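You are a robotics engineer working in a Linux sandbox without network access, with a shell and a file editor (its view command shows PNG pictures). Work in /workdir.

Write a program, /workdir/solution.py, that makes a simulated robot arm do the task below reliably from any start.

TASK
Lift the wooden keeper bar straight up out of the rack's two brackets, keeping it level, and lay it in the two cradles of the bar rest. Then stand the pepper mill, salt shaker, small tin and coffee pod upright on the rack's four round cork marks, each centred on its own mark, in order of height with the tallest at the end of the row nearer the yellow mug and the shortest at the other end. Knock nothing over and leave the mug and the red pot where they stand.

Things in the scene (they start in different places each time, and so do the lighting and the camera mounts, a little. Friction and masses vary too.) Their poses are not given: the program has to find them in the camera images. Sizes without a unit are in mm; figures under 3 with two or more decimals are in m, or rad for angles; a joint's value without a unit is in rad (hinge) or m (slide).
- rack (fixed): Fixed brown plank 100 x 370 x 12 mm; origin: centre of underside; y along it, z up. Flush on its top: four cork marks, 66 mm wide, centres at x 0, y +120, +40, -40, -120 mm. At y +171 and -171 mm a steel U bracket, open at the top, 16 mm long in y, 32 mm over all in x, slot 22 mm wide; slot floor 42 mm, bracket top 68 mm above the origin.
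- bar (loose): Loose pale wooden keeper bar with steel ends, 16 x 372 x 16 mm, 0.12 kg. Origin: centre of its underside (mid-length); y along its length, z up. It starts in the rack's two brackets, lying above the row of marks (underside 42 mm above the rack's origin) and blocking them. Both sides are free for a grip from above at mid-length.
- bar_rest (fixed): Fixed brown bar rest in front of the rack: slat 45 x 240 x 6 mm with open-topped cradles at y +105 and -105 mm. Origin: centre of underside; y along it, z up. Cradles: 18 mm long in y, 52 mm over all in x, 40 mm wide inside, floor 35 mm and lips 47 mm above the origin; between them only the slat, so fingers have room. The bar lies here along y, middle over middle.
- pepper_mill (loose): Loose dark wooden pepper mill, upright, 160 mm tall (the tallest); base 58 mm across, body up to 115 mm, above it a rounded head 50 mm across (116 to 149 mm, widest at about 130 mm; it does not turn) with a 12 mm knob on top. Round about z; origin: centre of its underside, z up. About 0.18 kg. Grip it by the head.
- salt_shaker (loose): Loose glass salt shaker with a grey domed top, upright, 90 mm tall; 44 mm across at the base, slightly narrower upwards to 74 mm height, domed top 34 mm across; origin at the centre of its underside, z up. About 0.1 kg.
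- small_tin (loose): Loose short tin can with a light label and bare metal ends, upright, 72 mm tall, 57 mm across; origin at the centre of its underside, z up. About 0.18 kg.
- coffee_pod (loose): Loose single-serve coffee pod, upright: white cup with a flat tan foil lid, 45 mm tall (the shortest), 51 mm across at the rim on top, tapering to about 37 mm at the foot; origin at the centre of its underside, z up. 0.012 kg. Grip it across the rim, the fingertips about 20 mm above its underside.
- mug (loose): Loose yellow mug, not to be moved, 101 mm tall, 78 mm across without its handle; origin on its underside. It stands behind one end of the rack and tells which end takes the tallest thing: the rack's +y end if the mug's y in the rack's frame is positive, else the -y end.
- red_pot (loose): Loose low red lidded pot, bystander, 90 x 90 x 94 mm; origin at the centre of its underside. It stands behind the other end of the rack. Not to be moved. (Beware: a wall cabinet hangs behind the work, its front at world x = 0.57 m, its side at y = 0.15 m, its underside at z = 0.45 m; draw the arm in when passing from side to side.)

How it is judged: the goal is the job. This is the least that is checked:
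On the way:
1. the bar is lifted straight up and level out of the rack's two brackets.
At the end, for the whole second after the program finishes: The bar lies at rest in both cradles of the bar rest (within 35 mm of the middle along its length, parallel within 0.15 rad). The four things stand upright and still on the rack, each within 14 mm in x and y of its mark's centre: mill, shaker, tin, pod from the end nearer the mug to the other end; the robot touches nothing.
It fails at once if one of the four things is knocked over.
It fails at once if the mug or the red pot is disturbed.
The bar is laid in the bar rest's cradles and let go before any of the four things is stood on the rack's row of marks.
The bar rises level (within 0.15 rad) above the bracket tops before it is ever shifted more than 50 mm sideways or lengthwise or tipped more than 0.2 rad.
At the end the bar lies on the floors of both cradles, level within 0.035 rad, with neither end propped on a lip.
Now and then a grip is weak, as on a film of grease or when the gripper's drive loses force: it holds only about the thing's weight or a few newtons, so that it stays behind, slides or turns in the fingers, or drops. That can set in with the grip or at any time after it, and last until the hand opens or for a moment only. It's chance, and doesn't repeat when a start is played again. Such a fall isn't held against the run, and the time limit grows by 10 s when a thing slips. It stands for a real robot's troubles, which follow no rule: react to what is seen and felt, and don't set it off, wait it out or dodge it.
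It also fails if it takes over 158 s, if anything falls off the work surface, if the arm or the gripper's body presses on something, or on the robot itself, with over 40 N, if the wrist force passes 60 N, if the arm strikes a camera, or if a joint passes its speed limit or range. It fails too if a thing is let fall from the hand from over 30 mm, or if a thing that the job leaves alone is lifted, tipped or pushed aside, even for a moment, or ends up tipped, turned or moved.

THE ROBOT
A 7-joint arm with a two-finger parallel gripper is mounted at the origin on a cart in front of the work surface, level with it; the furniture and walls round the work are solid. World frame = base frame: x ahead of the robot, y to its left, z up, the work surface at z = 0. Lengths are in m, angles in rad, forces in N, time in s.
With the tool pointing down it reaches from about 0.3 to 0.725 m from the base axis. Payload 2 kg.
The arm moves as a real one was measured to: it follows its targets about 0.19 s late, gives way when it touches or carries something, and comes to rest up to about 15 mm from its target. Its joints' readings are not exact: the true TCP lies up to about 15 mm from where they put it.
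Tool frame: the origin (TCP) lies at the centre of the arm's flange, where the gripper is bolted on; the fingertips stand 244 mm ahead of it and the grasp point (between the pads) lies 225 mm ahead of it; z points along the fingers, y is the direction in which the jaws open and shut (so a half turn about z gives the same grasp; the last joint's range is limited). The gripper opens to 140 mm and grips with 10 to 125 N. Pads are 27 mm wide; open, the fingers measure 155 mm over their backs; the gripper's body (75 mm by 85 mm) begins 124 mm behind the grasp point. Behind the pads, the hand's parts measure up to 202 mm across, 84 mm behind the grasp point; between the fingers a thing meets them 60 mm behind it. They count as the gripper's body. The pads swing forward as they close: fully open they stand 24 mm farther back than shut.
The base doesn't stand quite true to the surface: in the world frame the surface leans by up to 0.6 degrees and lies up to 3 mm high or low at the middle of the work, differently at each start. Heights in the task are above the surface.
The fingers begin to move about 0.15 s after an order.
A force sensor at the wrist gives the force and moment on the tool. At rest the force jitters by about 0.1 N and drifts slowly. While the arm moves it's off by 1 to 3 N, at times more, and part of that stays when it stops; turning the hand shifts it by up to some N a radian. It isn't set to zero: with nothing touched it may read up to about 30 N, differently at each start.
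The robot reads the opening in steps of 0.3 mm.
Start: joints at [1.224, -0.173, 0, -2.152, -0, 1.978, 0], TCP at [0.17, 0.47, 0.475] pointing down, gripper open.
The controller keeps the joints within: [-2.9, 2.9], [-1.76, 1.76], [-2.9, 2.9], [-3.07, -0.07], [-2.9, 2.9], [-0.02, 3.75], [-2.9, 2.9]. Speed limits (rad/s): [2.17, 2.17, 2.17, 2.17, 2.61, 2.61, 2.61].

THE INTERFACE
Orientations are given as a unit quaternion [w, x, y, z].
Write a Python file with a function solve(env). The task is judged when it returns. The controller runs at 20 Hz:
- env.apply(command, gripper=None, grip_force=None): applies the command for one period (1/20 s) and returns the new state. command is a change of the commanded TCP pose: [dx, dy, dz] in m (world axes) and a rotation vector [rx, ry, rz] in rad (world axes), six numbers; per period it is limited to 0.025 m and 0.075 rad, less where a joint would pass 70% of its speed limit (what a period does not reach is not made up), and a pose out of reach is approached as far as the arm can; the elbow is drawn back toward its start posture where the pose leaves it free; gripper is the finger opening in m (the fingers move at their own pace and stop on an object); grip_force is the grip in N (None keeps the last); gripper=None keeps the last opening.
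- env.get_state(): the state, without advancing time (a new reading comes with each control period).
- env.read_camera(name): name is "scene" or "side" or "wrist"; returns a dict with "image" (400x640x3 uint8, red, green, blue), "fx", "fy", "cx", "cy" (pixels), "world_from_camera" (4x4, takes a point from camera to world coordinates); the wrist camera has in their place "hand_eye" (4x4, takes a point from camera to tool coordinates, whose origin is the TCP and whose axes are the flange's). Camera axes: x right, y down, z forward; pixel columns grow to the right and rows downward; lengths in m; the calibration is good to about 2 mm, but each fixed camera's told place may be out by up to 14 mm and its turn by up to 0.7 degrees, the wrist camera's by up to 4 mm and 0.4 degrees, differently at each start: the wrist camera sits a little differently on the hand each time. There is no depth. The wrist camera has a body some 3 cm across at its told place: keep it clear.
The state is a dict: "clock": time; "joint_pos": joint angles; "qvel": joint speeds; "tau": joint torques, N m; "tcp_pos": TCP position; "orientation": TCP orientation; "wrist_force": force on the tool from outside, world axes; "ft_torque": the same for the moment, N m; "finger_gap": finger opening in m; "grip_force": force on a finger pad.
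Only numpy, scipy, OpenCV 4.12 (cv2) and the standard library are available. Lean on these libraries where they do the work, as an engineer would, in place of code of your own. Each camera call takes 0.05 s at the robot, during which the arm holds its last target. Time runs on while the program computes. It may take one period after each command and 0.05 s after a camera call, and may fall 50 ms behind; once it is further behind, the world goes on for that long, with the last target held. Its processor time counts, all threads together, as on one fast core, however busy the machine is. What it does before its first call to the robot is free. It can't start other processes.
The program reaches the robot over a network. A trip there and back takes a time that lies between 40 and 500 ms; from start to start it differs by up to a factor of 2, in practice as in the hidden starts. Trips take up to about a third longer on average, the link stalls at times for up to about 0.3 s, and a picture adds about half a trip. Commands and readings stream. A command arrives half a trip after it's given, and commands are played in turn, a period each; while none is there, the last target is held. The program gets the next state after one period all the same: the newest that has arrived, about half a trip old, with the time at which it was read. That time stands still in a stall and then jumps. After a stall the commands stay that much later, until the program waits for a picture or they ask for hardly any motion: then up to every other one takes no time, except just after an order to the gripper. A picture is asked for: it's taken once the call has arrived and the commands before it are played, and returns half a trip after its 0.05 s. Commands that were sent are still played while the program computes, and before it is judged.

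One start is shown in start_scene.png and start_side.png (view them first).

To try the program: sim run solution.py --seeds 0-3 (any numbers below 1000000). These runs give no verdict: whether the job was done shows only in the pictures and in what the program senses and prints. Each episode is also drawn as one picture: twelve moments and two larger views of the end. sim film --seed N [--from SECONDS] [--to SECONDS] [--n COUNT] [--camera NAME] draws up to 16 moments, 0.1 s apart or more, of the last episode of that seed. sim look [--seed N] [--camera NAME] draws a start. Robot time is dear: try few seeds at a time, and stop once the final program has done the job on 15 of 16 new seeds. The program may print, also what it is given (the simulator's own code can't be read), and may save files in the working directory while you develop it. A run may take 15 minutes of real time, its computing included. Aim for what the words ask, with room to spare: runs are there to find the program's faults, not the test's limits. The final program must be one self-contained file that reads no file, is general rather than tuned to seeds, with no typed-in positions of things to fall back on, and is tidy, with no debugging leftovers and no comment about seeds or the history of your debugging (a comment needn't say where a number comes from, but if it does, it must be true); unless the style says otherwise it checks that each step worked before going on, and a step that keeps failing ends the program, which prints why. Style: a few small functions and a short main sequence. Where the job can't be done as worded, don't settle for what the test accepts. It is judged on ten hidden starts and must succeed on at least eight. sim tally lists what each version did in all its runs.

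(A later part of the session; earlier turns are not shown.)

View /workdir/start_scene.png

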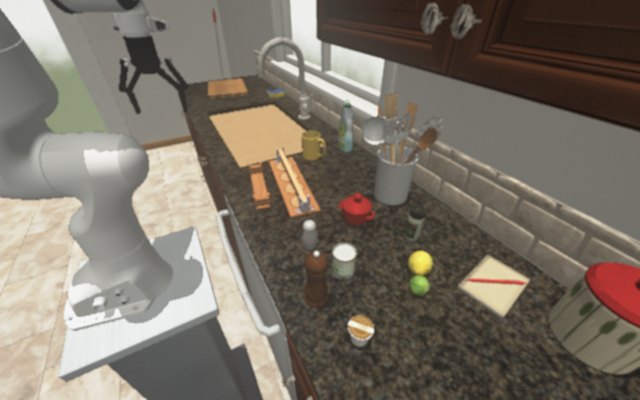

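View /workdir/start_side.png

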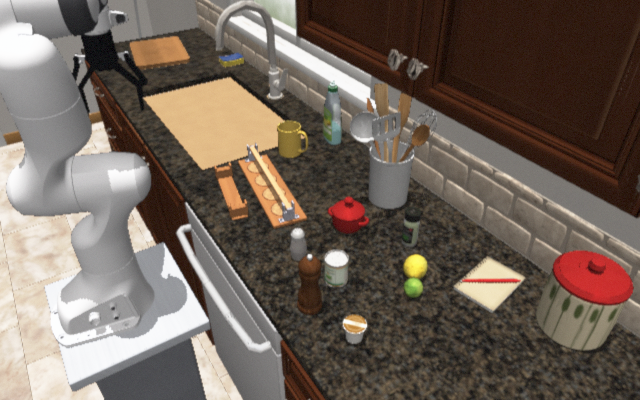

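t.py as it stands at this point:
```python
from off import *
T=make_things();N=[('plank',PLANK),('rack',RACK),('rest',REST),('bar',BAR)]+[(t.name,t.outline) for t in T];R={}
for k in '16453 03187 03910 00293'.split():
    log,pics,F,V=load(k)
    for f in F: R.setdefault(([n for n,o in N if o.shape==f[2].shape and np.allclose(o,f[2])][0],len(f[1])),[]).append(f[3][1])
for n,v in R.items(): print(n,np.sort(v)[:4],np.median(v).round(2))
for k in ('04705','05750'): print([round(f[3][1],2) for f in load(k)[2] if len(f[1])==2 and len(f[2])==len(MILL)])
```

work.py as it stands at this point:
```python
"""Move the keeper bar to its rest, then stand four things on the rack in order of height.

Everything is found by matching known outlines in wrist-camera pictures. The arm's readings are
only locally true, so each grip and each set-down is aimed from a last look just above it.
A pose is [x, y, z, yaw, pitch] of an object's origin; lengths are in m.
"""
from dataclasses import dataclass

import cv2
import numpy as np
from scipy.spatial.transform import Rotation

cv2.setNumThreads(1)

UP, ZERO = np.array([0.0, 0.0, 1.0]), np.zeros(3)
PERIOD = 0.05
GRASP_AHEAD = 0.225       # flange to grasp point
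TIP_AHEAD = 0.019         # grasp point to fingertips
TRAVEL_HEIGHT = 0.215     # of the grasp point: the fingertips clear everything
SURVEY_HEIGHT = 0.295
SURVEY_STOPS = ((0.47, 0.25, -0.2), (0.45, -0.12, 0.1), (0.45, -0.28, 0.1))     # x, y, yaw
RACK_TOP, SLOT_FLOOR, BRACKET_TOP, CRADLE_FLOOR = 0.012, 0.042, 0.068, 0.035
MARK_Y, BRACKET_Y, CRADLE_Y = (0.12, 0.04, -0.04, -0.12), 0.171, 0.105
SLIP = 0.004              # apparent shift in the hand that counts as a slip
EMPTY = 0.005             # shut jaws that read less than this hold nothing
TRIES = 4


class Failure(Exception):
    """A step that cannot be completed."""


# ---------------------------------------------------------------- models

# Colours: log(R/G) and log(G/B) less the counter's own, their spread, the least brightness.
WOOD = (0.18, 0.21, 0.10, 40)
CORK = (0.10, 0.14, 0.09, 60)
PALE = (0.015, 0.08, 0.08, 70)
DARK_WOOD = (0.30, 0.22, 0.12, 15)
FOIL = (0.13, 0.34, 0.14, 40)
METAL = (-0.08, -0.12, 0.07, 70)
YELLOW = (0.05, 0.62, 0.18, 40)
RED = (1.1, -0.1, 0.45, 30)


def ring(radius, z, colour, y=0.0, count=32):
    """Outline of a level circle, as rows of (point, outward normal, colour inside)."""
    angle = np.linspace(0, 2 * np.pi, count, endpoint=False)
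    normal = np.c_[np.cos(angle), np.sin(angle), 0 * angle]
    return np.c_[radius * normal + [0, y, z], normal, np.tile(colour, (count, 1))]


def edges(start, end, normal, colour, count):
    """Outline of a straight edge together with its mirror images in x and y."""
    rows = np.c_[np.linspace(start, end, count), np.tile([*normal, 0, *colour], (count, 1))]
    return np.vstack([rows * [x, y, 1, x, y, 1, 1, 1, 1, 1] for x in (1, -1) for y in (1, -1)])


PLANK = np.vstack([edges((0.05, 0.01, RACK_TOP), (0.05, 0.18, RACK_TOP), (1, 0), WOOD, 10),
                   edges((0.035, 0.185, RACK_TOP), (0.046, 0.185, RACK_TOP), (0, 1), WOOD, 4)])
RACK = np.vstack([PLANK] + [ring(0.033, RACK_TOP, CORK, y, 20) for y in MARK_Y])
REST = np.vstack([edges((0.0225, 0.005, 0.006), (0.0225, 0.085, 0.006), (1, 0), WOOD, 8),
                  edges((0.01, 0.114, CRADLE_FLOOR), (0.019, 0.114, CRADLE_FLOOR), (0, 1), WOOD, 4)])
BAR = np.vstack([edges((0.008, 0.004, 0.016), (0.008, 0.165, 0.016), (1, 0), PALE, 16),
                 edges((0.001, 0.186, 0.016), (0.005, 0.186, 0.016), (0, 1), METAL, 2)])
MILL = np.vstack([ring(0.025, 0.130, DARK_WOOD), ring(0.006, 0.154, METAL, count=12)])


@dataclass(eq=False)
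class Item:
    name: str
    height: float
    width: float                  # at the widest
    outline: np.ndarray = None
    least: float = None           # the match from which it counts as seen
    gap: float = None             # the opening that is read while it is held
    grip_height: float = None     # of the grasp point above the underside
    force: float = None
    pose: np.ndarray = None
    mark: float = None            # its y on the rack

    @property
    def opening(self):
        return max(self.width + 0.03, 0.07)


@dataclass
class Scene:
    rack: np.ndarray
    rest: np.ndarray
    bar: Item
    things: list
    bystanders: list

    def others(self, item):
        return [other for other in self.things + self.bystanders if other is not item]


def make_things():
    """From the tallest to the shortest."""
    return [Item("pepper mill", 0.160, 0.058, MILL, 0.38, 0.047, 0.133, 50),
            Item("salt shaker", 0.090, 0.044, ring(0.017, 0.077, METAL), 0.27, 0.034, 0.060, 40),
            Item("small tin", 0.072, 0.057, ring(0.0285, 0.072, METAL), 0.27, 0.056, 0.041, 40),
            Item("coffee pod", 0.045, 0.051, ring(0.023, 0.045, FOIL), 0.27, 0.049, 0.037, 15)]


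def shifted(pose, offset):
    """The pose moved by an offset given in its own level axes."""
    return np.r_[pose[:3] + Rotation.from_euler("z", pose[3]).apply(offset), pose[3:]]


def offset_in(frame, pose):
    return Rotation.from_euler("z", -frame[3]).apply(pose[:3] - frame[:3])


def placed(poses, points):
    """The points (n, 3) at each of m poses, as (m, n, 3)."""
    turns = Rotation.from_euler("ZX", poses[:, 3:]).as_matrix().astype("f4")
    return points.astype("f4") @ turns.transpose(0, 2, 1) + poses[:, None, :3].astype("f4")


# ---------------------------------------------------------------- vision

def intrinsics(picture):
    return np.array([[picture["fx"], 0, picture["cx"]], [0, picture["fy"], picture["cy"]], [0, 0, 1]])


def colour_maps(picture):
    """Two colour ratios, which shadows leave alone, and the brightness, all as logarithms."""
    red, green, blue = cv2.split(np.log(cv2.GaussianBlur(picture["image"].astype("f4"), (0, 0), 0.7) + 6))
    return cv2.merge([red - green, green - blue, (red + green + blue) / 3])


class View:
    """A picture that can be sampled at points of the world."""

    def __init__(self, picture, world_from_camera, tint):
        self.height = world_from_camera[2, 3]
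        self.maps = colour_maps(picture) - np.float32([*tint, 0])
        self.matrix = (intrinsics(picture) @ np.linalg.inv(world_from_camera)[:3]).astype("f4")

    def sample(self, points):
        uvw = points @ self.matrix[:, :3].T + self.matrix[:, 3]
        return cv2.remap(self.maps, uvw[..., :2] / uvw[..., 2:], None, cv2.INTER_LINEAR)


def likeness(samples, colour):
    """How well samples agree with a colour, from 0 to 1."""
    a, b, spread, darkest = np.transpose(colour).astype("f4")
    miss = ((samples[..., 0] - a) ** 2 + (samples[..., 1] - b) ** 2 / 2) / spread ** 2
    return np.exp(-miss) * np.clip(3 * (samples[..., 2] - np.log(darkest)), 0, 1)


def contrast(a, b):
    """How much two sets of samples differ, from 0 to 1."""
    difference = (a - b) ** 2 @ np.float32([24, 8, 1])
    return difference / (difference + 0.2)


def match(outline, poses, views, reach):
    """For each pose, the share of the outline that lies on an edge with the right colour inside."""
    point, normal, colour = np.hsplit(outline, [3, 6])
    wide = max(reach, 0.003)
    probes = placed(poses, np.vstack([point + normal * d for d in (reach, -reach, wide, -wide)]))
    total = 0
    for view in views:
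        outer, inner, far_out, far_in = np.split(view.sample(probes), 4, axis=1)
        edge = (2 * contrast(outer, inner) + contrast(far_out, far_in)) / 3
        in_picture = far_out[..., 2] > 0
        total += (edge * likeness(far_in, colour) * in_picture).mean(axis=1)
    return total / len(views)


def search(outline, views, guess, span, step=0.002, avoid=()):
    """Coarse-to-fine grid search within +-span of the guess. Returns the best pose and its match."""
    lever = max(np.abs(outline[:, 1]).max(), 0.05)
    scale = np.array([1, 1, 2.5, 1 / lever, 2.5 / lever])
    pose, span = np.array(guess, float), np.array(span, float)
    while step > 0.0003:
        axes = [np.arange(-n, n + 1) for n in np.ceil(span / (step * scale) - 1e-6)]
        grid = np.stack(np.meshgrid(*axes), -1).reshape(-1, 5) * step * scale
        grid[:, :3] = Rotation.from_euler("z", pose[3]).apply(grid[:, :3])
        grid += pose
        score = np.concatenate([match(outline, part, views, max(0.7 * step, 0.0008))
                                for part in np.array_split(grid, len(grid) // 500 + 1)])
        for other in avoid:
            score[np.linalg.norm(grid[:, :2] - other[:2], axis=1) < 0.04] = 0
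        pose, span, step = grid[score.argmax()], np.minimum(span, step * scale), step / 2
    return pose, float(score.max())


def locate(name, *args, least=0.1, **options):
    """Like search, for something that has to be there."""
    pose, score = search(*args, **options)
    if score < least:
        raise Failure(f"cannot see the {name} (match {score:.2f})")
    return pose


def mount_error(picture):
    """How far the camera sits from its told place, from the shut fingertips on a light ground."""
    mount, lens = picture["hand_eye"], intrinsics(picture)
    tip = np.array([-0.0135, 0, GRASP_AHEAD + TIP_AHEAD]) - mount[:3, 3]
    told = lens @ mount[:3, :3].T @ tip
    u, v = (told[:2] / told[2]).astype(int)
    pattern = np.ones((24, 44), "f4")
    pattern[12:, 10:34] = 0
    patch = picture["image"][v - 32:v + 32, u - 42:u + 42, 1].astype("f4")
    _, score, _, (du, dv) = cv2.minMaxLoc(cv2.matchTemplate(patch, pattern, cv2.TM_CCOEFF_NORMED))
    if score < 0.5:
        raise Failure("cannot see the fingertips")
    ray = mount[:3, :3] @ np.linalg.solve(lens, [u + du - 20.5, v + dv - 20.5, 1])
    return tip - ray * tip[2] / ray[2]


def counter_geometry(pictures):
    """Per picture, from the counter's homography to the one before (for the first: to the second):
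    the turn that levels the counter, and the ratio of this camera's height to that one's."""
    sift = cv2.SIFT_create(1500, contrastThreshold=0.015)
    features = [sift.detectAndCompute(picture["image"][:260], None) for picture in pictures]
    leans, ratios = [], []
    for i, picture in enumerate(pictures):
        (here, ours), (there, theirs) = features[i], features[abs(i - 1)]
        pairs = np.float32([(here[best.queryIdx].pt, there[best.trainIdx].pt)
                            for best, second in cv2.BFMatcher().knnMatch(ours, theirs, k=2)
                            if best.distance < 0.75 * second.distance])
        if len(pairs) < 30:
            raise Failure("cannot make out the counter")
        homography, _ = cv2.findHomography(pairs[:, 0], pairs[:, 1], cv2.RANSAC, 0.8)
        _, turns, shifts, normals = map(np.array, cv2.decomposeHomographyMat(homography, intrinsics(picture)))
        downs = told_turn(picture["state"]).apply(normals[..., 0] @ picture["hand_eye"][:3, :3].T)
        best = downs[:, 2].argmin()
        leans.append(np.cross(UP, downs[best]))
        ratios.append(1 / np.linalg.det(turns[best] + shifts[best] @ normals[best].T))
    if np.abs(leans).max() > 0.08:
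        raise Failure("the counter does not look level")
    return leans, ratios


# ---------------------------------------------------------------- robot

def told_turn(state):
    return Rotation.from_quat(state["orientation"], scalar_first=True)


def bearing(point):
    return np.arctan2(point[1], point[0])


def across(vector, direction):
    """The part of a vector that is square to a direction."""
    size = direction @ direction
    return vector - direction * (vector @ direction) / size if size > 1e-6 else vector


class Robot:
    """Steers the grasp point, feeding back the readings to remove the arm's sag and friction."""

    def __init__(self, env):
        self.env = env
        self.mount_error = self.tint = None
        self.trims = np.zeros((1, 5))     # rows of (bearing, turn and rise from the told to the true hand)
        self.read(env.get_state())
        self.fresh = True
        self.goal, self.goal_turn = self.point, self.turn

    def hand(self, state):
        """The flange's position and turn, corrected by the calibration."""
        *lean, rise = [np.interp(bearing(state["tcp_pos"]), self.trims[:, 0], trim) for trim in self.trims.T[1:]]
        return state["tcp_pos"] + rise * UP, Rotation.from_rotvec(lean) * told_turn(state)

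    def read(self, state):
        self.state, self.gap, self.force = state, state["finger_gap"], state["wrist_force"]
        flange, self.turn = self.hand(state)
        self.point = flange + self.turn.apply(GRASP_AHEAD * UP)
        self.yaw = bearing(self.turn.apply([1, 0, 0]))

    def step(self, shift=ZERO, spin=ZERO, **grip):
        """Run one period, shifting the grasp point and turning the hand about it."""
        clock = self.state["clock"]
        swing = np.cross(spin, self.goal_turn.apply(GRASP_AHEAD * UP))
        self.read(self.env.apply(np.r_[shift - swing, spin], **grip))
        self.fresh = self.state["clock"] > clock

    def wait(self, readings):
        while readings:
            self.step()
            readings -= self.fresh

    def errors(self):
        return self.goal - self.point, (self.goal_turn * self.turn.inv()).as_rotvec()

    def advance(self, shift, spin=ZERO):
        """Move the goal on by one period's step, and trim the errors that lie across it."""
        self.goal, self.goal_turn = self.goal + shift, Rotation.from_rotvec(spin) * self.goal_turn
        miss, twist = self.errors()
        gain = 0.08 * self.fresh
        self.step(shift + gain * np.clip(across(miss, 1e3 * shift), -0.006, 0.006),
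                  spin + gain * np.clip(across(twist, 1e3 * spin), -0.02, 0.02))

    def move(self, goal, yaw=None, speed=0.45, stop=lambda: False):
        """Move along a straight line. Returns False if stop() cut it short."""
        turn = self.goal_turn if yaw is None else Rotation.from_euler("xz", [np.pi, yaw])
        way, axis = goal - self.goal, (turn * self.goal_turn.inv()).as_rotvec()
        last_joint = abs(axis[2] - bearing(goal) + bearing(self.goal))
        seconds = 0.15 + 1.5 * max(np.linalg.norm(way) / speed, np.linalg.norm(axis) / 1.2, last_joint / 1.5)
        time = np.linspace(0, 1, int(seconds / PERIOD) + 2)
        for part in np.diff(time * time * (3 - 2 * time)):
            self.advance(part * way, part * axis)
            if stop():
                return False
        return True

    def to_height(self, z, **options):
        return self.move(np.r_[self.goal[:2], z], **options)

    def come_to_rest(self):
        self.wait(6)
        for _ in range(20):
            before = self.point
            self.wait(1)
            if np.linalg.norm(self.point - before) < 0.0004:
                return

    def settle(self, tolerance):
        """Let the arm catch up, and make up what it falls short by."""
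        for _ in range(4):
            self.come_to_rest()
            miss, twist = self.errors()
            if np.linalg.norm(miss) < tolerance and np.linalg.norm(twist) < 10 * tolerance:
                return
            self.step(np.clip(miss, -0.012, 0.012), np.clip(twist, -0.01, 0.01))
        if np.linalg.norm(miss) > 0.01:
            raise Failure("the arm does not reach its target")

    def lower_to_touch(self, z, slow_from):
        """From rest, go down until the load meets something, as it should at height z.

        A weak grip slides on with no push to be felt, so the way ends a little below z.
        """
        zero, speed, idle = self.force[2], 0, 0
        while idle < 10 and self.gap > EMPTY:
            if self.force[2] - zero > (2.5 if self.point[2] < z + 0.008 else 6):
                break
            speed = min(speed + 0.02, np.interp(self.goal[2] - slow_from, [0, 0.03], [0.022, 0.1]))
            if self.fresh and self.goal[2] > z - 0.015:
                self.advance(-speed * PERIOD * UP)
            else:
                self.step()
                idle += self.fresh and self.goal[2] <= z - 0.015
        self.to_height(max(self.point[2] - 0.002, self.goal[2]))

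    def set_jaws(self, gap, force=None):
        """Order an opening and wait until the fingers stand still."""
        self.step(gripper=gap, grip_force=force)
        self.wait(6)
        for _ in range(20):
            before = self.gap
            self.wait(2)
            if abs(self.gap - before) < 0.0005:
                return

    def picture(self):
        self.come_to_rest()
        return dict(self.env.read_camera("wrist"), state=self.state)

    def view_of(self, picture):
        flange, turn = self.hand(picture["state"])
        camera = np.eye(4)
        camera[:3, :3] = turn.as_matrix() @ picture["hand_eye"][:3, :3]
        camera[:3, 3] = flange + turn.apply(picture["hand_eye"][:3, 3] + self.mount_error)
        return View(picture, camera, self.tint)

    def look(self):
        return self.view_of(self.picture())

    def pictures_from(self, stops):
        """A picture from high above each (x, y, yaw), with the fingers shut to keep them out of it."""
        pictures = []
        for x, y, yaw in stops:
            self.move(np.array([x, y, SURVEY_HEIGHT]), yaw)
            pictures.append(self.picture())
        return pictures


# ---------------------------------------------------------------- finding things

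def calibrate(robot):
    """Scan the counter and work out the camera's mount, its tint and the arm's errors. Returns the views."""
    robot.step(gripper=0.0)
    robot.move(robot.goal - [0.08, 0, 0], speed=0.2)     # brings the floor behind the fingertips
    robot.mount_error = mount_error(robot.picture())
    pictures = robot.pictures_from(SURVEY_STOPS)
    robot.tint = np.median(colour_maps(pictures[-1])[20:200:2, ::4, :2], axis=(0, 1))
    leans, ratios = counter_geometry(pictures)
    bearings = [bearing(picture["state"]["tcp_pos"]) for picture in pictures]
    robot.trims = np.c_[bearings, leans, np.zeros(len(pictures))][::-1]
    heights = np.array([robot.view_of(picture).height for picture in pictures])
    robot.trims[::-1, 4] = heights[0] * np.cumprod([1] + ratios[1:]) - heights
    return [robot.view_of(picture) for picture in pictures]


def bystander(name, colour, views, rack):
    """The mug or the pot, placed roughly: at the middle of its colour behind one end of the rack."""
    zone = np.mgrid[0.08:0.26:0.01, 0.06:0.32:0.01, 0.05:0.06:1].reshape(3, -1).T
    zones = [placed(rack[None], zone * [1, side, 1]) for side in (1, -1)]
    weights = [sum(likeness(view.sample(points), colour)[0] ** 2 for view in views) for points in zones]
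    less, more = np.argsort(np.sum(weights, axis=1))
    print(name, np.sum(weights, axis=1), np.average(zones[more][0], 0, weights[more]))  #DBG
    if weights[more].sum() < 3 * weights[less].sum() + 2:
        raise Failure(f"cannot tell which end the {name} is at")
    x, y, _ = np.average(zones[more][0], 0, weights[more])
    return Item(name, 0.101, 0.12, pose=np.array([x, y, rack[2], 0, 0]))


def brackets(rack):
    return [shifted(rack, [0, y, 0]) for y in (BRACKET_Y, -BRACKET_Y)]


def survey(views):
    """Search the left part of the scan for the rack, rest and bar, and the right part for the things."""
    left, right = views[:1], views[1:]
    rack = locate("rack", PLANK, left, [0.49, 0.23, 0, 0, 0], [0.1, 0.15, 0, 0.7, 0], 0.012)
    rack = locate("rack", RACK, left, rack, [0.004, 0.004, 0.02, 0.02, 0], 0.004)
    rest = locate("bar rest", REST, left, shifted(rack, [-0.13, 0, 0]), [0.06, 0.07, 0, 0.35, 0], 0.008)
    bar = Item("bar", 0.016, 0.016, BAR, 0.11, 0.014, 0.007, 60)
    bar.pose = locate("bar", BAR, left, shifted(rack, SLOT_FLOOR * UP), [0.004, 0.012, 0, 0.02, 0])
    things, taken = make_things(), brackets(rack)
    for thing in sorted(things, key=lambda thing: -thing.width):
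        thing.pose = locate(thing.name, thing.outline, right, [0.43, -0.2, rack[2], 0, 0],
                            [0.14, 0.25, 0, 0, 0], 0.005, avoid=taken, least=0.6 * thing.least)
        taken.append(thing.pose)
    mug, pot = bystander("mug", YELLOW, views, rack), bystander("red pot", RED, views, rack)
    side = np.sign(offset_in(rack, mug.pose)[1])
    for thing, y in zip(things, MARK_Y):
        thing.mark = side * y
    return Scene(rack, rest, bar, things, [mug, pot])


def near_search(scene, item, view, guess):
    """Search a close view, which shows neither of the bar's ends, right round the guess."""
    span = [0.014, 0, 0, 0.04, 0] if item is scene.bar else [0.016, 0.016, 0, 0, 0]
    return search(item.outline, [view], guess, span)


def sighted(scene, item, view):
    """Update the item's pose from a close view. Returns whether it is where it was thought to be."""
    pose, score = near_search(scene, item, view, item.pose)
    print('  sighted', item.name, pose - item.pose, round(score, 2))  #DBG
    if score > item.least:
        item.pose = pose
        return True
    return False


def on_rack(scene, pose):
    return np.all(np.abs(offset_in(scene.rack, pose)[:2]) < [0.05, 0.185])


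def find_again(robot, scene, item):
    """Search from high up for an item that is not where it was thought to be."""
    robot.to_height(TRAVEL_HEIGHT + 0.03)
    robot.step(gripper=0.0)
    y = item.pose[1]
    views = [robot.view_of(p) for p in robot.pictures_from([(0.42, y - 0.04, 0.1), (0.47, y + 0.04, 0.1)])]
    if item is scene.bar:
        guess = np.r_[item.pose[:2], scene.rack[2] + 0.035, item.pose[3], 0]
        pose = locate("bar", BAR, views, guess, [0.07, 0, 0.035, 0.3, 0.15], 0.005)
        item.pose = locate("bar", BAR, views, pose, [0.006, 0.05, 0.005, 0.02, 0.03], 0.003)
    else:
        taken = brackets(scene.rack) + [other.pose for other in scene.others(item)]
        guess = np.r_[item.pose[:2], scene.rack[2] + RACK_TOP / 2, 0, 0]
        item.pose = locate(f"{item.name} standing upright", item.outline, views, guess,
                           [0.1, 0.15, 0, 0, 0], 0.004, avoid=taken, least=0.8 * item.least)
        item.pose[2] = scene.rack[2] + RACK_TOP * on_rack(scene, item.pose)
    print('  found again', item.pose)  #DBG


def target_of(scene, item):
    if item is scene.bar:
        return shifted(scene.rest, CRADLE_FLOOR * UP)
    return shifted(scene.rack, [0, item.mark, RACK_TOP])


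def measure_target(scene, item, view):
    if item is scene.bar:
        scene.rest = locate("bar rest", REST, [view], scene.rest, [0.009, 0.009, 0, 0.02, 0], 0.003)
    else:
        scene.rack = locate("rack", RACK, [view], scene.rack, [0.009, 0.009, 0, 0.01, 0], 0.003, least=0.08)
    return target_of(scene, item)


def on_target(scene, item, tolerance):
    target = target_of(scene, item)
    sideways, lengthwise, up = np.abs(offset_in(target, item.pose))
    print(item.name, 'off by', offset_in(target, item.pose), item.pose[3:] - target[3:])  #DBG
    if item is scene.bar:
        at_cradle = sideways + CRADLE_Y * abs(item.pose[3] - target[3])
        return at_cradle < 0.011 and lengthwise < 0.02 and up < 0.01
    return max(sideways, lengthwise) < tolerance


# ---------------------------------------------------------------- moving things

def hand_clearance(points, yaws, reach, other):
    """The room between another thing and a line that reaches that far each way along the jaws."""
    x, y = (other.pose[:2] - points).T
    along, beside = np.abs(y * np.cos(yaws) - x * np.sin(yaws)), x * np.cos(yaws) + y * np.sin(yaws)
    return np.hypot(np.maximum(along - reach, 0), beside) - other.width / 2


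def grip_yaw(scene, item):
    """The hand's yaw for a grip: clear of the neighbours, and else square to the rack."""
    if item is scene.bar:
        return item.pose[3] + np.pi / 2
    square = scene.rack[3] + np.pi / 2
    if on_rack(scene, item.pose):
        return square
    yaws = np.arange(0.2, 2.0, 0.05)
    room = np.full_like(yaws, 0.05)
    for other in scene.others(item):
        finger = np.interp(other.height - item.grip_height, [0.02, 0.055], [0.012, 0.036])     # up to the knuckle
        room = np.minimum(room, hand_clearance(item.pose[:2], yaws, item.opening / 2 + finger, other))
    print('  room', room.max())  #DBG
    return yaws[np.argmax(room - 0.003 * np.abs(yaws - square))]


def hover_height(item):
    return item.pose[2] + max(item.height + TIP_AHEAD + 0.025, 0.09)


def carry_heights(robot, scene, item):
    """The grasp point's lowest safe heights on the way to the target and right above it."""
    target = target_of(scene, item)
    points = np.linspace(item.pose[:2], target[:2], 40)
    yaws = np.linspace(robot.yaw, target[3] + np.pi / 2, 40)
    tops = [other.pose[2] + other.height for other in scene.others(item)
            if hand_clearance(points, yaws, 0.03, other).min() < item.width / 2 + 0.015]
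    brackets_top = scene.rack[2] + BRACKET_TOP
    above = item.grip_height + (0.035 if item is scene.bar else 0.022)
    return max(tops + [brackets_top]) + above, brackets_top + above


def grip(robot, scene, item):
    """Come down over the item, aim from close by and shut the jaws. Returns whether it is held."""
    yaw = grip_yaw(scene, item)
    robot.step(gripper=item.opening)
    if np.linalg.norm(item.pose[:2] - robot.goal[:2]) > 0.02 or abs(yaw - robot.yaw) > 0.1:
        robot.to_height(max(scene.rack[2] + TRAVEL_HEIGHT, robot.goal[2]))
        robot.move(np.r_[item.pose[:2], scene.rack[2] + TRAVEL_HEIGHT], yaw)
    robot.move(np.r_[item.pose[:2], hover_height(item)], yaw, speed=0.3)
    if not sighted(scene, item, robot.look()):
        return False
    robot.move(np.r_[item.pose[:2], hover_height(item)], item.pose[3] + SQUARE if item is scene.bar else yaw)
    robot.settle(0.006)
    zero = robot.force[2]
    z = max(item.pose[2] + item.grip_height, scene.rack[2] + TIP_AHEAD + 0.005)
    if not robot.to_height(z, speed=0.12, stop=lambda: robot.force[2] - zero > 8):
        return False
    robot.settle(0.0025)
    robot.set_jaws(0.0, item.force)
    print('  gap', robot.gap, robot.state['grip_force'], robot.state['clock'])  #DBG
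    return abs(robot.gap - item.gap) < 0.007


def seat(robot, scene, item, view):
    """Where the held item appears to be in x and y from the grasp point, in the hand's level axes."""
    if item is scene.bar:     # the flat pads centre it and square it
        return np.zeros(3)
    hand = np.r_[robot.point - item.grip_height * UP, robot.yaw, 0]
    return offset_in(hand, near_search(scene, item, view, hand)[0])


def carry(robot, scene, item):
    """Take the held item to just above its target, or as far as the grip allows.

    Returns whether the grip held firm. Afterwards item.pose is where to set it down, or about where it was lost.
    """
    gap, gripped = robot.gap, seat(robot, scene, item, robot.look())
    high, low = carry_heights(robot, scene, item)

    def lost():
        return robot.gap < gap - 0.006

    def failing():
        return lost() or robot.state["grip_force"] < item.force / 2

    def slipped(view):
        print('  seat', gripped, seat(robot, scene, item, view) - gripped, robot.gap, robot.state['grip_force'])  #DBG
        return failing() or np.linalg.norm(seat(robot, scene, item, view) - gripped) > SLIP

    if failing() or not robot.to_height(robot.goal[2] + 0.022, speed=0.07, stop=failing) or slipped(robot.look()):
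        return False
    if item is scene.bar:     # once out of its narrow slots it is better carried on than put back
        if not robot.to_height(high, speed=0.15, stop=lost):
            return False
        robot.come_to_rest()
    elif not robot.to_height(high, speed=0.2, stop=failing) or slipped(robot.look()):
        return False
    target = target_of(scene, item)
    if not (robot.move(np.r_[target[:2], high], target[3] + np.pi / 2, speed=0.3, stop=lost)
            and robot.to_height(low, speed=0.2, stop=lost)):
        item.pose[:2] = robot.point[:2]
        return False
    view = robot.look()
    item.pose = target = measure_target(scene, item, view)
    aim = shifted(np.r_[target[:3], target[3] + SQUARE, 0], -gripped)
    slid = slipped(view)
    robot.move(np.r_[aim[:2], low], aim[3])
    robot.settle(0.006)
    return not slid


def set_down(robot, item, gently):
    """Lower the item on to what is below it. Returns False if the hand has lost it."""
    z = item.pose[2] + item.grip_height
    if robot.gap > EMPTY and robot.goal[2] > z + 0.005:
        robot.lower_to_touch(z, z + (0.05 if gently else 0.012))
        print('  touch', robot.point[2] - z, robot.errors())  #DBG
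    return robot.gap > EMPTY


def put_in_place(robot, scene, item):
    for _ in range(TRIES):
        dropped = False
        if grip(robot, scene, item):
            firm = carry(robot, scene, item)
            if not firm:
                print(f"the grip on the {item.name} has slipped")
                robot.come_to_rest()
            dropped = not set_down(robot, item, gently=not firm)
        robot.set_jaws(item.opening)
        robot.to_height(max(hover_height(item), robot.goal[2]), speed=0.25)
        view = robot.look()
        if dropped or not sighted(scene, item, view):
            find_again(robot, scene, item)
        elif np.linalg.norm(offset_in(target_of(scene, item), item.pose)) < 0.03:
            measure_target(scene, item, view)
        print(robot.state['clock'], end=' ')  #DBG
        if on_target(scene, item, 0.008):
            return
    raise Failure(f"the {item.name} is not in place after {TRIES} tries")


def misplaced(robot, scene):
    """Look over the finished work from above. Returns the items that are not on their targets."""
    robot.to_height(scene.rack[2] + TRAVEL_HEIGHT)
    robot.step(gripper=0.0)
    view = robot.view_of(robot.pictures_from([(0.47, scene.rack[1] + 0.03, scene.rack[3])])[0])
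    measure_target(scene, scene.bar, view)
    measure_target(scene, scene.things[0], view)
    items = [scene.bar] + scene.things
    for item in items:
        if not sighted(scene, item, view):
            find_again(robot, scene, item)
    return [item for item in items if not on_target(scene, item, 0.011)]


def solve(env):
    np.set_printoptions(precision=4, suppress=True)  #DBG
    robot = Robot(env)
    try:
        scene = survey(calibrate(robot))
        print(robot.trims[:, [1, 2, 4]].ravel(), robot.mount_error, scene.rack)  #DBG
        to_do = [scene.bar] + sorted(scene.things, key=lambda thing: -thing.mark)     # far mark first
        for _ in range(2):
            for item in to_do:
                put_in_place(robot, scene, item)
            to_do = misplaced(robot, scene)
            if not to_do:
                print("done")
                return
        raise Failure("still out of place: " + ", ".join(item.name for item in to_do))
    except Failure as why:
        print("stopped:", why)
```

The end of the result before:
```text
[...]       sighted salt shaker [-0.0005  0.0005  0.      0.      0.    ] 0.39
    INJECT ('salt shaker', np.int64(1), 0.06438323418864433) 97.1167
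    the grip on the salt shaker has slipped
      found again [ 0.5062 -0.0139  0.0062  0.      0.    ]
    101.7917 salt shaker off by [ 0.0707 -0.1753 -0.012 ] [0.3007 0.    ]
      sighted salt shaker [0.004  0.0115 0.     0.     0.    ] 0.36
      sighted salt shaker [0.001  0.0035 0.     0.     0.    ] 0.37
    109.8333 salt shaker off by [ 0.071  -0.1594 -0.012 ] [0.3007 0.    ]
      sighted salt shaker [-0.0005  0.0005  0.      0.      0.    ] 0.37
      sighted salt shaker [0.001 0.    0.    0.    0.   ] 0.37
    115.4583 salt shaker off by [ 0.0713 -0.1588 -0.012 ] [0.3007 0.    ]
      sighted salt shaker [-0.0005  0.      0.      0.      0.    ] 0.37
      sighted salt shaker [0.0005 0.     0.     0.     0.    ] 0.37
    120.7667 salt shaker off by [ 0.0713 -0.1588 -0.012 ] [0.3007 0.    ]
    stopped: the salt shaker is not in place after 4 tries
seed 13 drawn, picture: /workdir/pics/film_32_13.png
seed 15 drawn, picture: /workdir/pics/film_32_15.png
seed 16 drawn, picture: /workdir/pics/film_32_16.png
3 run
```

```bash
cd /workdir; cat > t.py <<'E'
import pickle,glob,numpy as np
n=0
for fn in sorted(glob.glob('d/r_*.pkl')):
    try: log,_,_=pickle.load(open(fn,'rb'))
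    except Exception: continue
    f=None
    for s,c,k in log:
        if 'gripper' in k:
            if f and tr:
                n+=1;tr=np.array(tr);w=tr[(tr[:,1]<.85*f)&(tr[:,0]>tr[0,0]+.1)]
                if len(w): print(fn,'force',f,'onset %.2f'%(w[0,0]-tr[0,0]),'until %.2f'%(w[-1,0]-tr[0,0]),'held %.1f'%(tr[-1,0]-tr[0,0]),'level',np.median(w[:,1]).round(1))
            f=k.get('grip_force') if k['gripper']==0 else None;tr=[]
        elif f and (tr or s['grip_force']>.3): tr.append((s['clock'],s['grip_force']))
print(n)
E
python3 t.py
```

```text
d/r_00293.pkl force 60 onset 2.09 until 2.28 held 7.3 level 11.9
d/r_00293.pkl force 50 onset 0.38 until 0.87 held 1.1 level 8.9
d/r_00293.pkl force 50 onset 0.38 until 10.33 held 10.3 level 30.8
d/r_03187.pkl force 60 onset 2.12 until 2.53 held 7.2 level 27.7
d/r_03910.pkl force 60 onset 0.40 until 0.53 held 1.2 level 7.0
d/r_04705.pkl force 60 onset 0.11 until 0.35 held 6.9 level 4.1
d/r_04705.pkl force 50 onset 0.12 until 0.42 held 0.4 level 38.9
d/r_04705.pkl force 50 onset 0.10 until 0.15 held 0.2 level 41.9
d/r_05750.pkl force 60 onset 0.15 until 0.16 held 6.3 level 1.9
d/r_06599.pkl force 60 onset 0.47 until 2.47 held 7.3 level 39.8
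d/r_07268.pkl force 60 onset 0.12 until 0.38 held 7.7 level 2.2
d/r_07268.pkl force 15 onset 0.38 until 1.07 held 1.1 level 0.5
d/r_07283.pkl force 40 onset 0.35 until 0.50 held 1.6 level 7.3
d/r_10920.pkl force 60 onset 0.14 until 0.34 held 7.4 level 3.8
d/r_16453.pkl force 15 onset 0.78 until 1.14 held 1.1 level 4.2
82
```

```bash
cd /workdir; sed -i 's/< item.force \/ 2/< 0.8 * item.force/' work.py; grep -v '#DBG' work.py > solution.py; sed -n '1,40p;215,$p' solution.py; awk 'length>120' solution.py; wc -l solution.py
```

```text
"""Move the keeper bar to its rest, then stand four things on the rack in order of height.

Everything is found by matching known outlines in wrist-camera pictures. The arm's readings are
only locally true, so each grip and each set-down is aimed from a last look just above it.
A pose is [x, y, z, yaw, pitch] of an object's origin; lengths are in m.
"""
from dataclasses import dataclass

import cv2
import numpy as np
from scipy.spatial.transform import Rotation

cv2.setNumThreads(1)

UP, ZERO = np.array([0.0, 0.0, 1.0]), np.zeros(3)
PERIOD = 0.05
GRASP_AHEAD = 0.225       # flange to grasp point
TIP_AHEAD = 0.019         # grasp point to fingertips
TRAVEL_HEIGHT = 0.215     # of the grasp point: the fingertips clear everything
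SURVEY_HEIGHT = 0.295
SURVEY_STOPS = ((0.47, 0.25, -0.3), (0.44, -0.15, -0.4), (0.43, -0.31, -0.4))     # x, y, yaw
GATE = (0.475, 0.13)      # where the hand passes the wall cabinet's corner
SQUARE = -np.pi / 2       # hand yaw for jaws across a bar; this way round the wrist's bulge faces away from the cabinet
RACK_TOP, SLOT_FLOOR, BRACKET_TOP, CRADLE_FLOOR = 0.012, 0.042, 0.068, 0.035
MARK_Y, BRACKET_Y, CRADLE_Y = (0.12, 0.04, -0.04, -0.12), 0.171, 0.105
SLIP = 0.004              # apparent shift in the hand that counts as a slip
EMPTY = 0.005             # shut jaws that read less than this hold nothing
TRIES = 4


class Failure(Exception):
    """A step that cannot be completed."""


# ---------------------------------------------------------------- models

# Colours: log(R/G) and log(G/B) less the counter's own, their spread, the least brightness.
WOOD = (0.18, 0.21, 0.10, 40)
CORK = (0.10, 0.14, 0.09, 60)
PALE = (0.015, 0.08, 0.08, 70)
    return tip - ray * tip[2] / ray[2]


def counter_geometry(pictures):
    """Per picture, from the counter's homography to the one before (for the first: to the second):
    the turn that levels the counter, and the ratio of this camera's height to that one's."""
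    sift = cv2.SIFT_create(1500, contrastThreshold=0.015)
    features = [sift.detectAndCompute(picture["image"][:260], None) for picture in pictures]
    leans, ratios = [], []
    for i, picture in enumerate(pictures):
        (here, ours), (there, theirs) = features[i], features[abs(i - 1)]
        pairs = np.float32([(here[best.queryIdx].pt, there[best.trainIdx].pt)
                            for best, second in cv2.BFMatcher().knnMatch(ours, theirs, k=2)
                            if best.distance < 0.75 * second.distance])
        if len(pairs) < 30:
            raise Failure("cannot make out the counter")
        homography, _ = cv2.findHomography(pairs[:, 0], pairs[:, 1], cv2.RANSAC, 0.8)
        _, turns, shifts, normals = map(np.array, cv2.decomposeHomographyMat(homography, intrinsics(picture)))
        downs = told_turn(picture["state"]).apply(normals[..., 0] @ picture["hand_eye"][:3, :3].T)
        best = downs[:, 2].argmin()
        leans.append(np.cross(UP, downs[best]))
        ratios.append(1 / np.linalg.det(turns[best] + shifts[best] @ normals[best].T))
    if np.abs(leans).max() > 0.08:
        raise Failure("the counter does not look level")
    return leans, ratios


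# ---------------------------------------------------------------- robot

def told_turn(state):
    return Rotation.from_quat(state["orientation"], scalar_first=True)


def bearing(point):
    return np.arctan2(point[1], point[0])


def across(vector, direction):
    """The part of a vector that is square to a direction."""
    size = direction @ direction
    return vector - direction * (vector @ direction) / size if size > 1e-6 else vector


def route(start, goal, progress):
    """Points along the way from start to goal, drawn in where it passes the cabinet's corner."""
    knots, points = [0, 1], [start, goal]
    if (start[1] - GATE[1]) * (goal[1] - GATE[1]) < 0 and abs(goal[1] - start[1]) > 0.1:
        share = (GATE[1] - start[1]) / (goal[1] - start[1])
        gate = start + share * (goal - start)
        gate[0] = min(gate[0], GATE[0])
        before, after = np.linalg.norm(gate - start), np.linalg.norm(goal - gate)
        knots, points = [0, before / (before + after), 1], [start, gate, goal]
    return np.transpose([np.interp(progress, knots, axis) for axis in np.transpose(points)])


class Robot:
    """Steers the grasp point, feeding back the readings to remove the arm's sag and friction."""

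    def __init__(self, env):
        self.env = env
        self.mount_error = self.tint = None
        self.trims = np.zeros((1, 5))     # rows of (bearing, turn and rise from the told to the true hand)
        self.read(env.get_state())
        self.fresh = True
        self.goal, self.goal_turn = self.point, self.turn

    def hand(self, state):
        """The flange's position and turn, corrected by the calibration."""
        *lean, rise = [np.interp(bearing(state["tcp_pos"]), self.trims[:, 0], trim) for trim in self.trims.T[1:]]
        return state["tcp_pos"] + rise * UP, Rotation.from_rotvec(lean) * told_turn(state)

    def read(self, state):
        self.state, self.gap, self.force = state, state["finger_gap"], state["wrist_force"]
        flange, self.turn = self.hand(state)
        self.point = flange + self.turn.apply(GRASP_AHEAD * UP)
        self.yaw = bearing(self.turn.apply([1, 0, 0]))

    def step(self, shift=ZERO, spin=ZERO, **grip):
        """Run one period, shifting the grasp point and turning the hand about it."""
        clock = self.state["clock"]
        swing = np.cross(spin, self.goal_turn.apply(GRASP_AHEAD * UP))
        self.read(self.env.apply(np.r_[shift - swing, spin], **grip))
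        self.fresh = self.state["clock"] > clock

    def wait(self, readings):
        while readings:
            self.step()
            readings -= self.fresh

    def errors(self):
        return self.goal - self.point, (self.goal_turn * self.turn.inv()).as_rotvec()

    def advance(self, shift, spin=ZERO):
        """Move the goal on by one period's step, and trim the errors that lie across it."""
        self.goal, self.goal_turn = self.goal + shift, Rotation.from_rotvec(spin) * self.goal_turn
        miss, twist = self.errors()
        gain = 0.08 * self.fresh
        self.step(shift + gain * np.clip(across(miss, 1e3 * shift), -0.006, 0.006),
                  spin + gain * np.clip(across(twist, 1e3 * spin), -0.02, 0.02))

    def move(self, goal, yaw=None, speed=0.45, stop=lambda: False):
        """Move the grasp point to the goal. Returns False if stop() cut it short."""
        turn = self.goal_turn if yaw is None else Rotation.from_euler("xz", [np.pi, yaw])
        way, axis = goal - self.goal, (turn * self.goal_turn.inv()).as_rotvec()
        last_joint = abs(axis[2] - bearing(goal) + bearing(self.goal))
        seconds = 0.15 + 1.5 * max(np.linalg.norm(way) / speed, np.linalg.norm(axis) / 1.2, last_joint / 1.5)
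        time = np.linspace(0, 1, int(seconds / PERIOD) + 2)
        progress = time * time * (3 - 2 * time)
        for shift, part in zip(np.diff(route(self.goal, goal, progress), axis=0), np.diff(progress)):
            self.advance(shift, part * axis)
            if stop():
                return False
        return True

    def to_height(self, z, **options):
        return self.move(np.r_[self.goal[:2], z], **options)

    def catch_up(self):
        """Wait until every command is played, which is when a picture is taken, and has taken effect."""
        self.env.read_camera("wrist")
        self.wait(3)

    def come_to_rest(self):
        self.catch_up()
        for _ in range(20):
            before = self.point
            self.wait(1)
            if np.linalg.norm(self.point - before) < 0.0004:
                return

    def settle(self, tolerance):
        """Let the arm catch up, and make up what it falls short by."""
        for _ in range(4):
            self.come_to_rest()
            miss, twist = self.errors()
            if np.linalg.norm(miss) < tolerance and np.linalg.norm(twist) < 10 * tolerance:
                return
            self.step(np.clip(miss, -0.012, 0.012), np.clip(twist, -0.01, 0.01))
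        if np.linalg.norm(miss) > 0.01:
            raise Failure("the arm does not reach its target")

    def lower_to_touch(self, z, slow_from):
        """From rest, go down until the load meets something, as it should at height z.

        A weak grip slides on with no push to be felt, so the way ends a little below z.
        """
        zero, speed, idle = self.force[2], 0, 0
        while idle < 10 and self.gap > EMPTY:
            if self.force[2] - zero > (2.5 if self.point[2] < z + 0.008 else 6):
                break
            speed = min(speed + 0.02, np.interp(self.goal[2] - slow_from, [0, 0.03], [0.022, 0.1]))
            if self.fresh and self.goal[2] > z - 0.015:
                self.advance(-speed * PERIOD * UP)
            else:
                self.step()
                idle += self.fresh and self.goal[2] <= z - 0.015
        self.to_height(max(self.point[2] - 0.002, self.goal[2]))

    def set_jaws(self, gap, force=None):
        """Order an opening and wait until the fingers stand still."""
        start = self.gap
        self.step(gripper=gap, grip_force=force)
        for _ in range(20):
            before = self.gap
            self.wait(2)
            if abs(self.gap - gap) < 0.002 or abs(self.gap - before) < 0.0005 < abs(self.gap - start) - 0.003:
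                return

    def picture(self):
        self.come_to_rest()
        return dict(self.env.read_camera("wrist"), state=self.state)

    def view_of(self, picture):
        flange, turn = self.hand(picture["state"])
        camera = np.eye(4)
        camera[:3, :3] = turn.as_matrix() @ picture["hand_eye"][:3, :3]
        camera[:3, 3] = flange + turn.apply(picture["hand_eye"][:3, 3] + self.mount_error)
        return View(picture, camera, self.tint)

    def look(self):
        return self.view_of(self.picture())

    def pictures_from(self, stops):
        """A picture from high above each (x, y, yaw)."""
        pictures = []
        for x, y, yaw in stops:
            self.move(np.array([x, y, SURVEY_HEIGHT]), yaw)
            pictures.append(self.picture())
        return pictures


# ---------------------------------------------------------------- finding things

def calibrate(robot):
    """Scan the counter and work out the camera's mount, its tint and the arm's errors. Returns the views."""
    robot.step(gripper=0.0)
    robot.move(robot.goal - [0.08, 0, 0], speed=0.2)     # brings the floor behind the fingertips
    robot.mount_error = mount_error(robot.picture())
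    pictures = robot.pictures_from(SURVEY_STOPS)
    robot.tint = np.median(colour_maps(pictures[-1])[20:200:2, ::4, :2], axis=(0, 1))
    leans, ratios = counter_geometry(pictures)
    bearings = [bearing(picture["state"]["tcp_pos"]) for picture in pictures]
    robot.trims = np.c_[bearings, leans, np.zeros(len(pictures))][::-1]
    heights = np.array([robot.view_of(picture).height for picture in pictures])
    robot.trims[::-1, 4] = heights[0] * np.cumprod([1] + ratios[1:]) - heights
    return [robot.view_of(picture) for picture in pictures]


def bystander(name, colour, views, rack):
    """The mug or the pot, placed roughly: at the middle of its colour behind one end of the rack."""
    zone = np.mgrid[0.08:0.26:0.01, 0.06:0.32:0.01, 0.05:0.06:1].reshape(3, -1).T
    zones = [placed(rack[None], zone * [1, side, 1]) for side in (1, -1)]
    weights = [sum(likeness(view.sample(points), colour)[0] ** 2 for view in views) for points in zones]
    less, more = np.argsort(np.sum(weights, axis=1))
    if weights[more].sum() < 3 * weights[less].sum() + 2:
        raise Failure(f"cannot tell which end the {name} is at")
    x, y, _ = np.average(zones[more][0], 0, weights[more])
    return Item(name, 0.101, 0.12, pose=np.array([x, y, rack[2], 0, 0]))


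def brackets(rack):
    return [shifted(rack, [0, y, 0]) for y in (BRACKET_Y, -BRACKET_Y)]


def survey(views):
    """Search the left part of the scan for the rack, rest and bar, and the right part for the things."""
    left, right = views[:1], views[1:]
    rack = locate("rack", PLANK, left, [0.49, 0.23, 0, 0, 0], [0.1, 0.15, 0, 0.7, 0], 0.012)
    rack = locate("rack", RACK, left, rack, [0.004, 0.004, 0.02, 0.02, 0], 0.004)
    rest = locate("bar rest", REST, left, shifted(rack, [-0.13, 0, 0]), [0.06, 0.07, 0, 0.35, 0], 0.008)
    bar = Item("bar", 0.016, 0.016, BAR, 0.11, 0.014, 0.007, 60)
    bar.pose = locate("bar", BAR, left, shifted(rack, SLOT_FLOOR * UP), [0.004, 0.012, 0, 0.02, 0])
    things, taken = make_things(), brackets(rack)
    for thing in sorted(things, key=lambda thing: -thing.width):
        thing.pose = locate(thing.name, thing.outline, right, [0.43, -0.2, rack[2], 0, 0],
                            [0.14, 0.25, 0, 0, 0], 0.005, avoid=taken, least=0.6 * thing.least)
        taken.append(thing.pose)
    mug, pot = bystander("mug", YELLOW, views, rack), bystander("red pot", RED, views, rack)
    side = np.sign(offset_in(rack, mug.pose)[1])
    for thing, y in zip(things, MARK_Y):
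        thing.mark = side * y
    return Scene(rack, rest, bar, things, [mug, pot])


def near_search(scene, item, view, guess):
    """Search a close view, which shows neither of the bar's ends, right round the guess."""
    span = [0.014, 0, 0, 0.04, 0] if item is scene.bar else [0.016, 0.016, 0, 0, 0]
    return search(item.outline, [view], guess, span)


def sighted(scene, item, view):
    """Update the item's pose from a close view. Returns whether it is where it was thought to be."""
    pose, score = near_search(scene, item, view, item.pose)
    if score > item.least:
        item.pose = pose
        return True
    return False


def on_rack(scene, pose):
    return np.all(np.abs(offset_in(scene.rack, pose)[:2]) < [0.05, 0.185])


def overview(robot, scene, pose, *offsets):
    """Views of a place from high up, between the wide-open fingers."""
    robot.to_height(max(scene.rack[2] + TRAVEL_HEIGHT, robot.goal[2]))
    robot.step(gripper=0.14)
    x = min(pose[0], GATE[0] - 0.015)
    stops = [(x + dx, pose[1] + dy, scene.rack[3] + SQUARE) for dx, dy in offsets]
    return [robot.view_of(picture) for picture in robot.pictures_from(stops)]


def find_again(robot, scene, item):
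    """Search from high up for an item that is not where it was thought to be."""
    views = overview(robot, scene, item.pose, (0, -0.03), (-0.08, 0))
    if item is scene.bar:
        guess = np.r_[item.pose[:2], scene.rack[2] + 0.035, item.pose[3], 0]
        pose = locate("bar", BAR, views, guess, [0.07, 0, 0.035, 0.3, 0.15], 0.005)
        item.pose = locate("bar", BAR, views, pose, [0.006, 0.05, 0.005, 0.02, 0.03], 0.003)
    else:
        taken = brackets(scene.rack) + [other.pose for other in scene.others(item)]
        guess = np.r_[item.pose[:2], scene.rack[2] + RACK_TOP / 2, 0, 0]
        item.pose = locate(f"{item.name} standing upright", item.outline, views, guess,
                           [0.1, 0.15, 0, 0, 0], 0.004, avoid=taken, least=0.8 * item.least)
        item.pose[2] = scene.rack[2] + RACK_TOP * on_rack(scene, item.pose)


def target_of(scene, item):
    if item is scene.bar:
        return shifted(scene.rest, CRADLE_FLOOR * UP)
    return shifted(scene.rack, [0, item.mark, RACK_TOP])


def measure_target(scene, item, view):
    if item is scene.bar:
        scene.rest = locate("bar rest", REST, [view], scene.rest, [0.009, 0.009, 0, 0.02, 0], 0.003)
    else:
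        scene.rack = locate("rack", RACK, [view], scene.rack, [0.009, 0.009, 0, 0.01, 0], 0.003, least=0.08)
    return target_of(scene, item)


def on_target(scene, item, tolerance):
    target = target_of(scene, item)
    sideways, lengthwise, up = np.abs(offset_in(target, item.pose))
    if item is scene.bar:
        at_cradle = sideways + CRADLE_Y * abs(item.pose[3] - target[3])
        return at_cradle < 0.011 and lengthwise < 0.02 and up < 0.01
    return max(sideways, lengthwise) < tolerance


# ---------------------------------------------------------------- moving things

def hand_clearance(points, yaws, reach, other):
    """The room between another thing and a line that reaches that far each way along the jaws."""
    x, y = (other.pose[:2] - points).T
    along, beside = np.abs(y * np.cos(yaws) - x * np.sin(yaws)), x * np.cos(yaws) + y * np.sin(yaws)
    return np.hypot(np.maximum(along - reach, 0), beside) - other.width / 2


def grip_yaw(scene, item):
    """The hand's yaw for a grip: clear of the neighbours, and else square to the rack."""
    if item is scene.bar:
        return item.pose[3] + SQUARE
    square = scene.rack[3] + SQUARE
    if on_rack(scene, item.pose):
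        return square
    yaws = np.arange(-2.3, -0.6, 0.05)
    room = np.full_like(yaws, 0.05)
    for other in scene.others(item):
        finger = np.interp(other.height - item.grip_height, [0.02, 0.055], [0.012, 0.036])     # up to the knuckle
        room = np.minimum(room, hand_clearance(item.pose[:2], yaws, item.opening / 2 + finger, other))
    return yaws[np.argmax(room - 0.003 * np.abs(yaws - square))]


def hover_height(item):
    return item.pose[2] + max(item.height + TIP_AHEAD + 0.025, 0.09)


def carry_heights(robot, scene, item):
    """The grasp point's lowest safe heights on the way to the target and right above it."""
    target = target_of(scene, item)
    points = route(item.pose[:2], target[:2], np.linspace(0, 1, 40))
    yaws = np.linspace(robot.yaw, target[3] + SQUARE, 40)
    tops = [other.pose[2] + other.height for other in scene.others(item)
            if hand_clearance(points, yaws, 0.03, other).min() < item.width / 2 + 0.015]
    brackets_top = scene.rack[2] + BRACKET_TOP
    above = item.grip_height + (0.035 if item is scene.bar else 0.022)
    return max(tops + [brackets_top]) + above, brackets_top + above


def grip(robot, scene, item):
    """Come down over the item, aim from close by and shut the jaws. Returns whether it is held."""
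    yaw = grip_yaw(scene, item)
    robot.step(gripper=item.opening)
    if np.linalg.norm(item.pose[:2] - robot.goal[:2]) > 0.02 or abs(yaw - robot.yaw) > 0.1:
        robot.to_height(max(scene.rack[2] + TRAVEL_HEIGHT, robot.goal[2]))
        robot.move(np.r_[item.pose[:2], scene.rack[2] + TRAVEL_HEIGHT], yaw)
    robot.move(np.r_[item.pose[:2], hover_height(item)], yaw, speed=0.3)
    if not sighted(scene, item, robot.look()):
        return False
    robot.move(np.r_[item.pose[:2], hover_height(item)], item.pose[3] + SQUARE if item is scene.bar else yaw)
    robot.settle(0.006)
    zero = robot.force[2]
    z = max(item.pose[2] + item.grip_height, scene.rack[2] + TIP_AHEAD + 0.005)
    if not robot.to_height(z, speed=0.12, stop=lambda: robot.force[2] - zero > 8):
        return False
    robot.settle(0.0025)
    robot.set_jaws(0.0, item.force)
    return abs(robot.gap - item.gap) < 0.007


def seat(robot, scene, item, view):
    """Where the held item appears to be in x and y from the grasp point, in the hand's level axes."""
    if item is scene.bar:     # the flat pads centre it and square it
        return np.zeros(3)
    hand = np.r_[robot.point - item.grip_height * UP, robot.yaw, 0]
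    return offset_in(hand, near_search(scene, item, view, hand)[0])


def carry(robot, scene, item):
    """Take the held item to just above its target, or as far as the grip allows.

    Returns whether the grip held firm. Afterwards item.pose is where to set it down, or about where it was lost.
    """
    gap, gripped = robot.gap, seat(robot, scene, item, robot.look())
    high, low = carry_heights(robot, scene, item)

    def lost():
        return robot.gap < gap - 0.006

    def failing():
        return lost() or robot.state["grip_force"] < 0.8 * item.force

    def slipped(view):
        return failing() or np.linalg.norm(seat(robot, scene, item, view) - gripped) > SLIP

    if failing() or not robot.to_height(robot.goal[2] + 0.022, speed=0.07, stop=failing) or slipped(robot.look()):
        return False
    if item is scene.bar:     # once out of its narrow slots it is better carried on than put back
        if not robot.to_height(high, speed=0.15, stop=lost):
            return False
        robot.come_to_rest()
    elif not robot.to_height(high, speed=0.2, stop=failing) or slipped(robot.look()):
        return False
    target = target_of(scene, item)
    if not (robot.move(np.r_[target[:2], high], target[3] + SQUARE, speed=0.3, stop=lost)
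            and robot.to_height(low, speed=0.2, stop=lost)):
        item.pose[:2] = robot.point[:2]
        return False
    view = robot.look()
    item.pose = target = measure_target(scene, item, view)
    aim = shifted(np.r_[target[:3], target[3] + SQUARE, 0], -gripped)
    slid = slipped(view)
    robot.move(np.r_[aim[:2], low], aim[3])
    robot.settle(0.006)
    return not slid


def set_down(robot, item, gently):
    """Lower the item on to what is below it. Returns False if the hand has lost it."""
    z = item.pose[2] + item.grip_height
    if robot.gap > EMPTY and robot.goal[2] > z + 0.005:
        robot.lower_to_touch(z, z + (0.05 if gently else 0.012))
    return robot.gap > EMPTY


def put_in_place(robot, scene, item):
    for _ in range(TRIES):
        dropped = False
        if grip(robot, scene, item):
            firm = carry(robot, scene, item)
            if not firm:
                print(f"the grip on the {item.name} has slipped")
                robot.come_to_rest()
            dropped = not set_down(robot, item, gently=not firm)
        robot.set_jaws(item.opening)
        robot.to_height(max(hover_height(item), robot.goal[2]), speed=0.25)
        view = robot.look()
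        if dropped or not sighted(scene, item, view):
            find_again(robot, scene, item)
        elif np.linalg.norm(offset_in(target_of(scene, item), item.pose)) < 0.03:
            measure_target(scene, item, view)
        if on_target(scene, item, 0.008):
            return
    raise Failure(f"the {item.name} is not in place after {TRIES} tries")


def misplaced(robot, scene):
    """Look over the finished work from above. Returns the items that are not on their targets."""
    view, = overview(robot, scene, scene.rack, (0, 0.03))
    measure_target(scene, scene.bar, view)
    measure_target(scene, scene.things[0], view)
    items = [scene.bar] + scene.things
    for item in items:
        if not sighted(scene, item, view):
            find_again(robot, scene, item)
    return [item for item in items if not on_target(scene, item, 0.011)]


def solve(env):
    robot = Robot(env)
    try:
        scene = survey(calibrate(robot))
        to_do = [scene.bar] + sorted(scene.things, key=lambda thing: -thing.mark)     # far mark first
        for _ in range(2):
            for item in to_do:
                put_in_place(robot, scene, item)
            to_do = misplaced(robot, scene)
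            if not to_do:
                print("done")
                return
        raise Failure("still out of place: " + ", ".join(item.name for item in to_do))
    except Failure as why:
        print("stopped:", why)
688 solution.py
```

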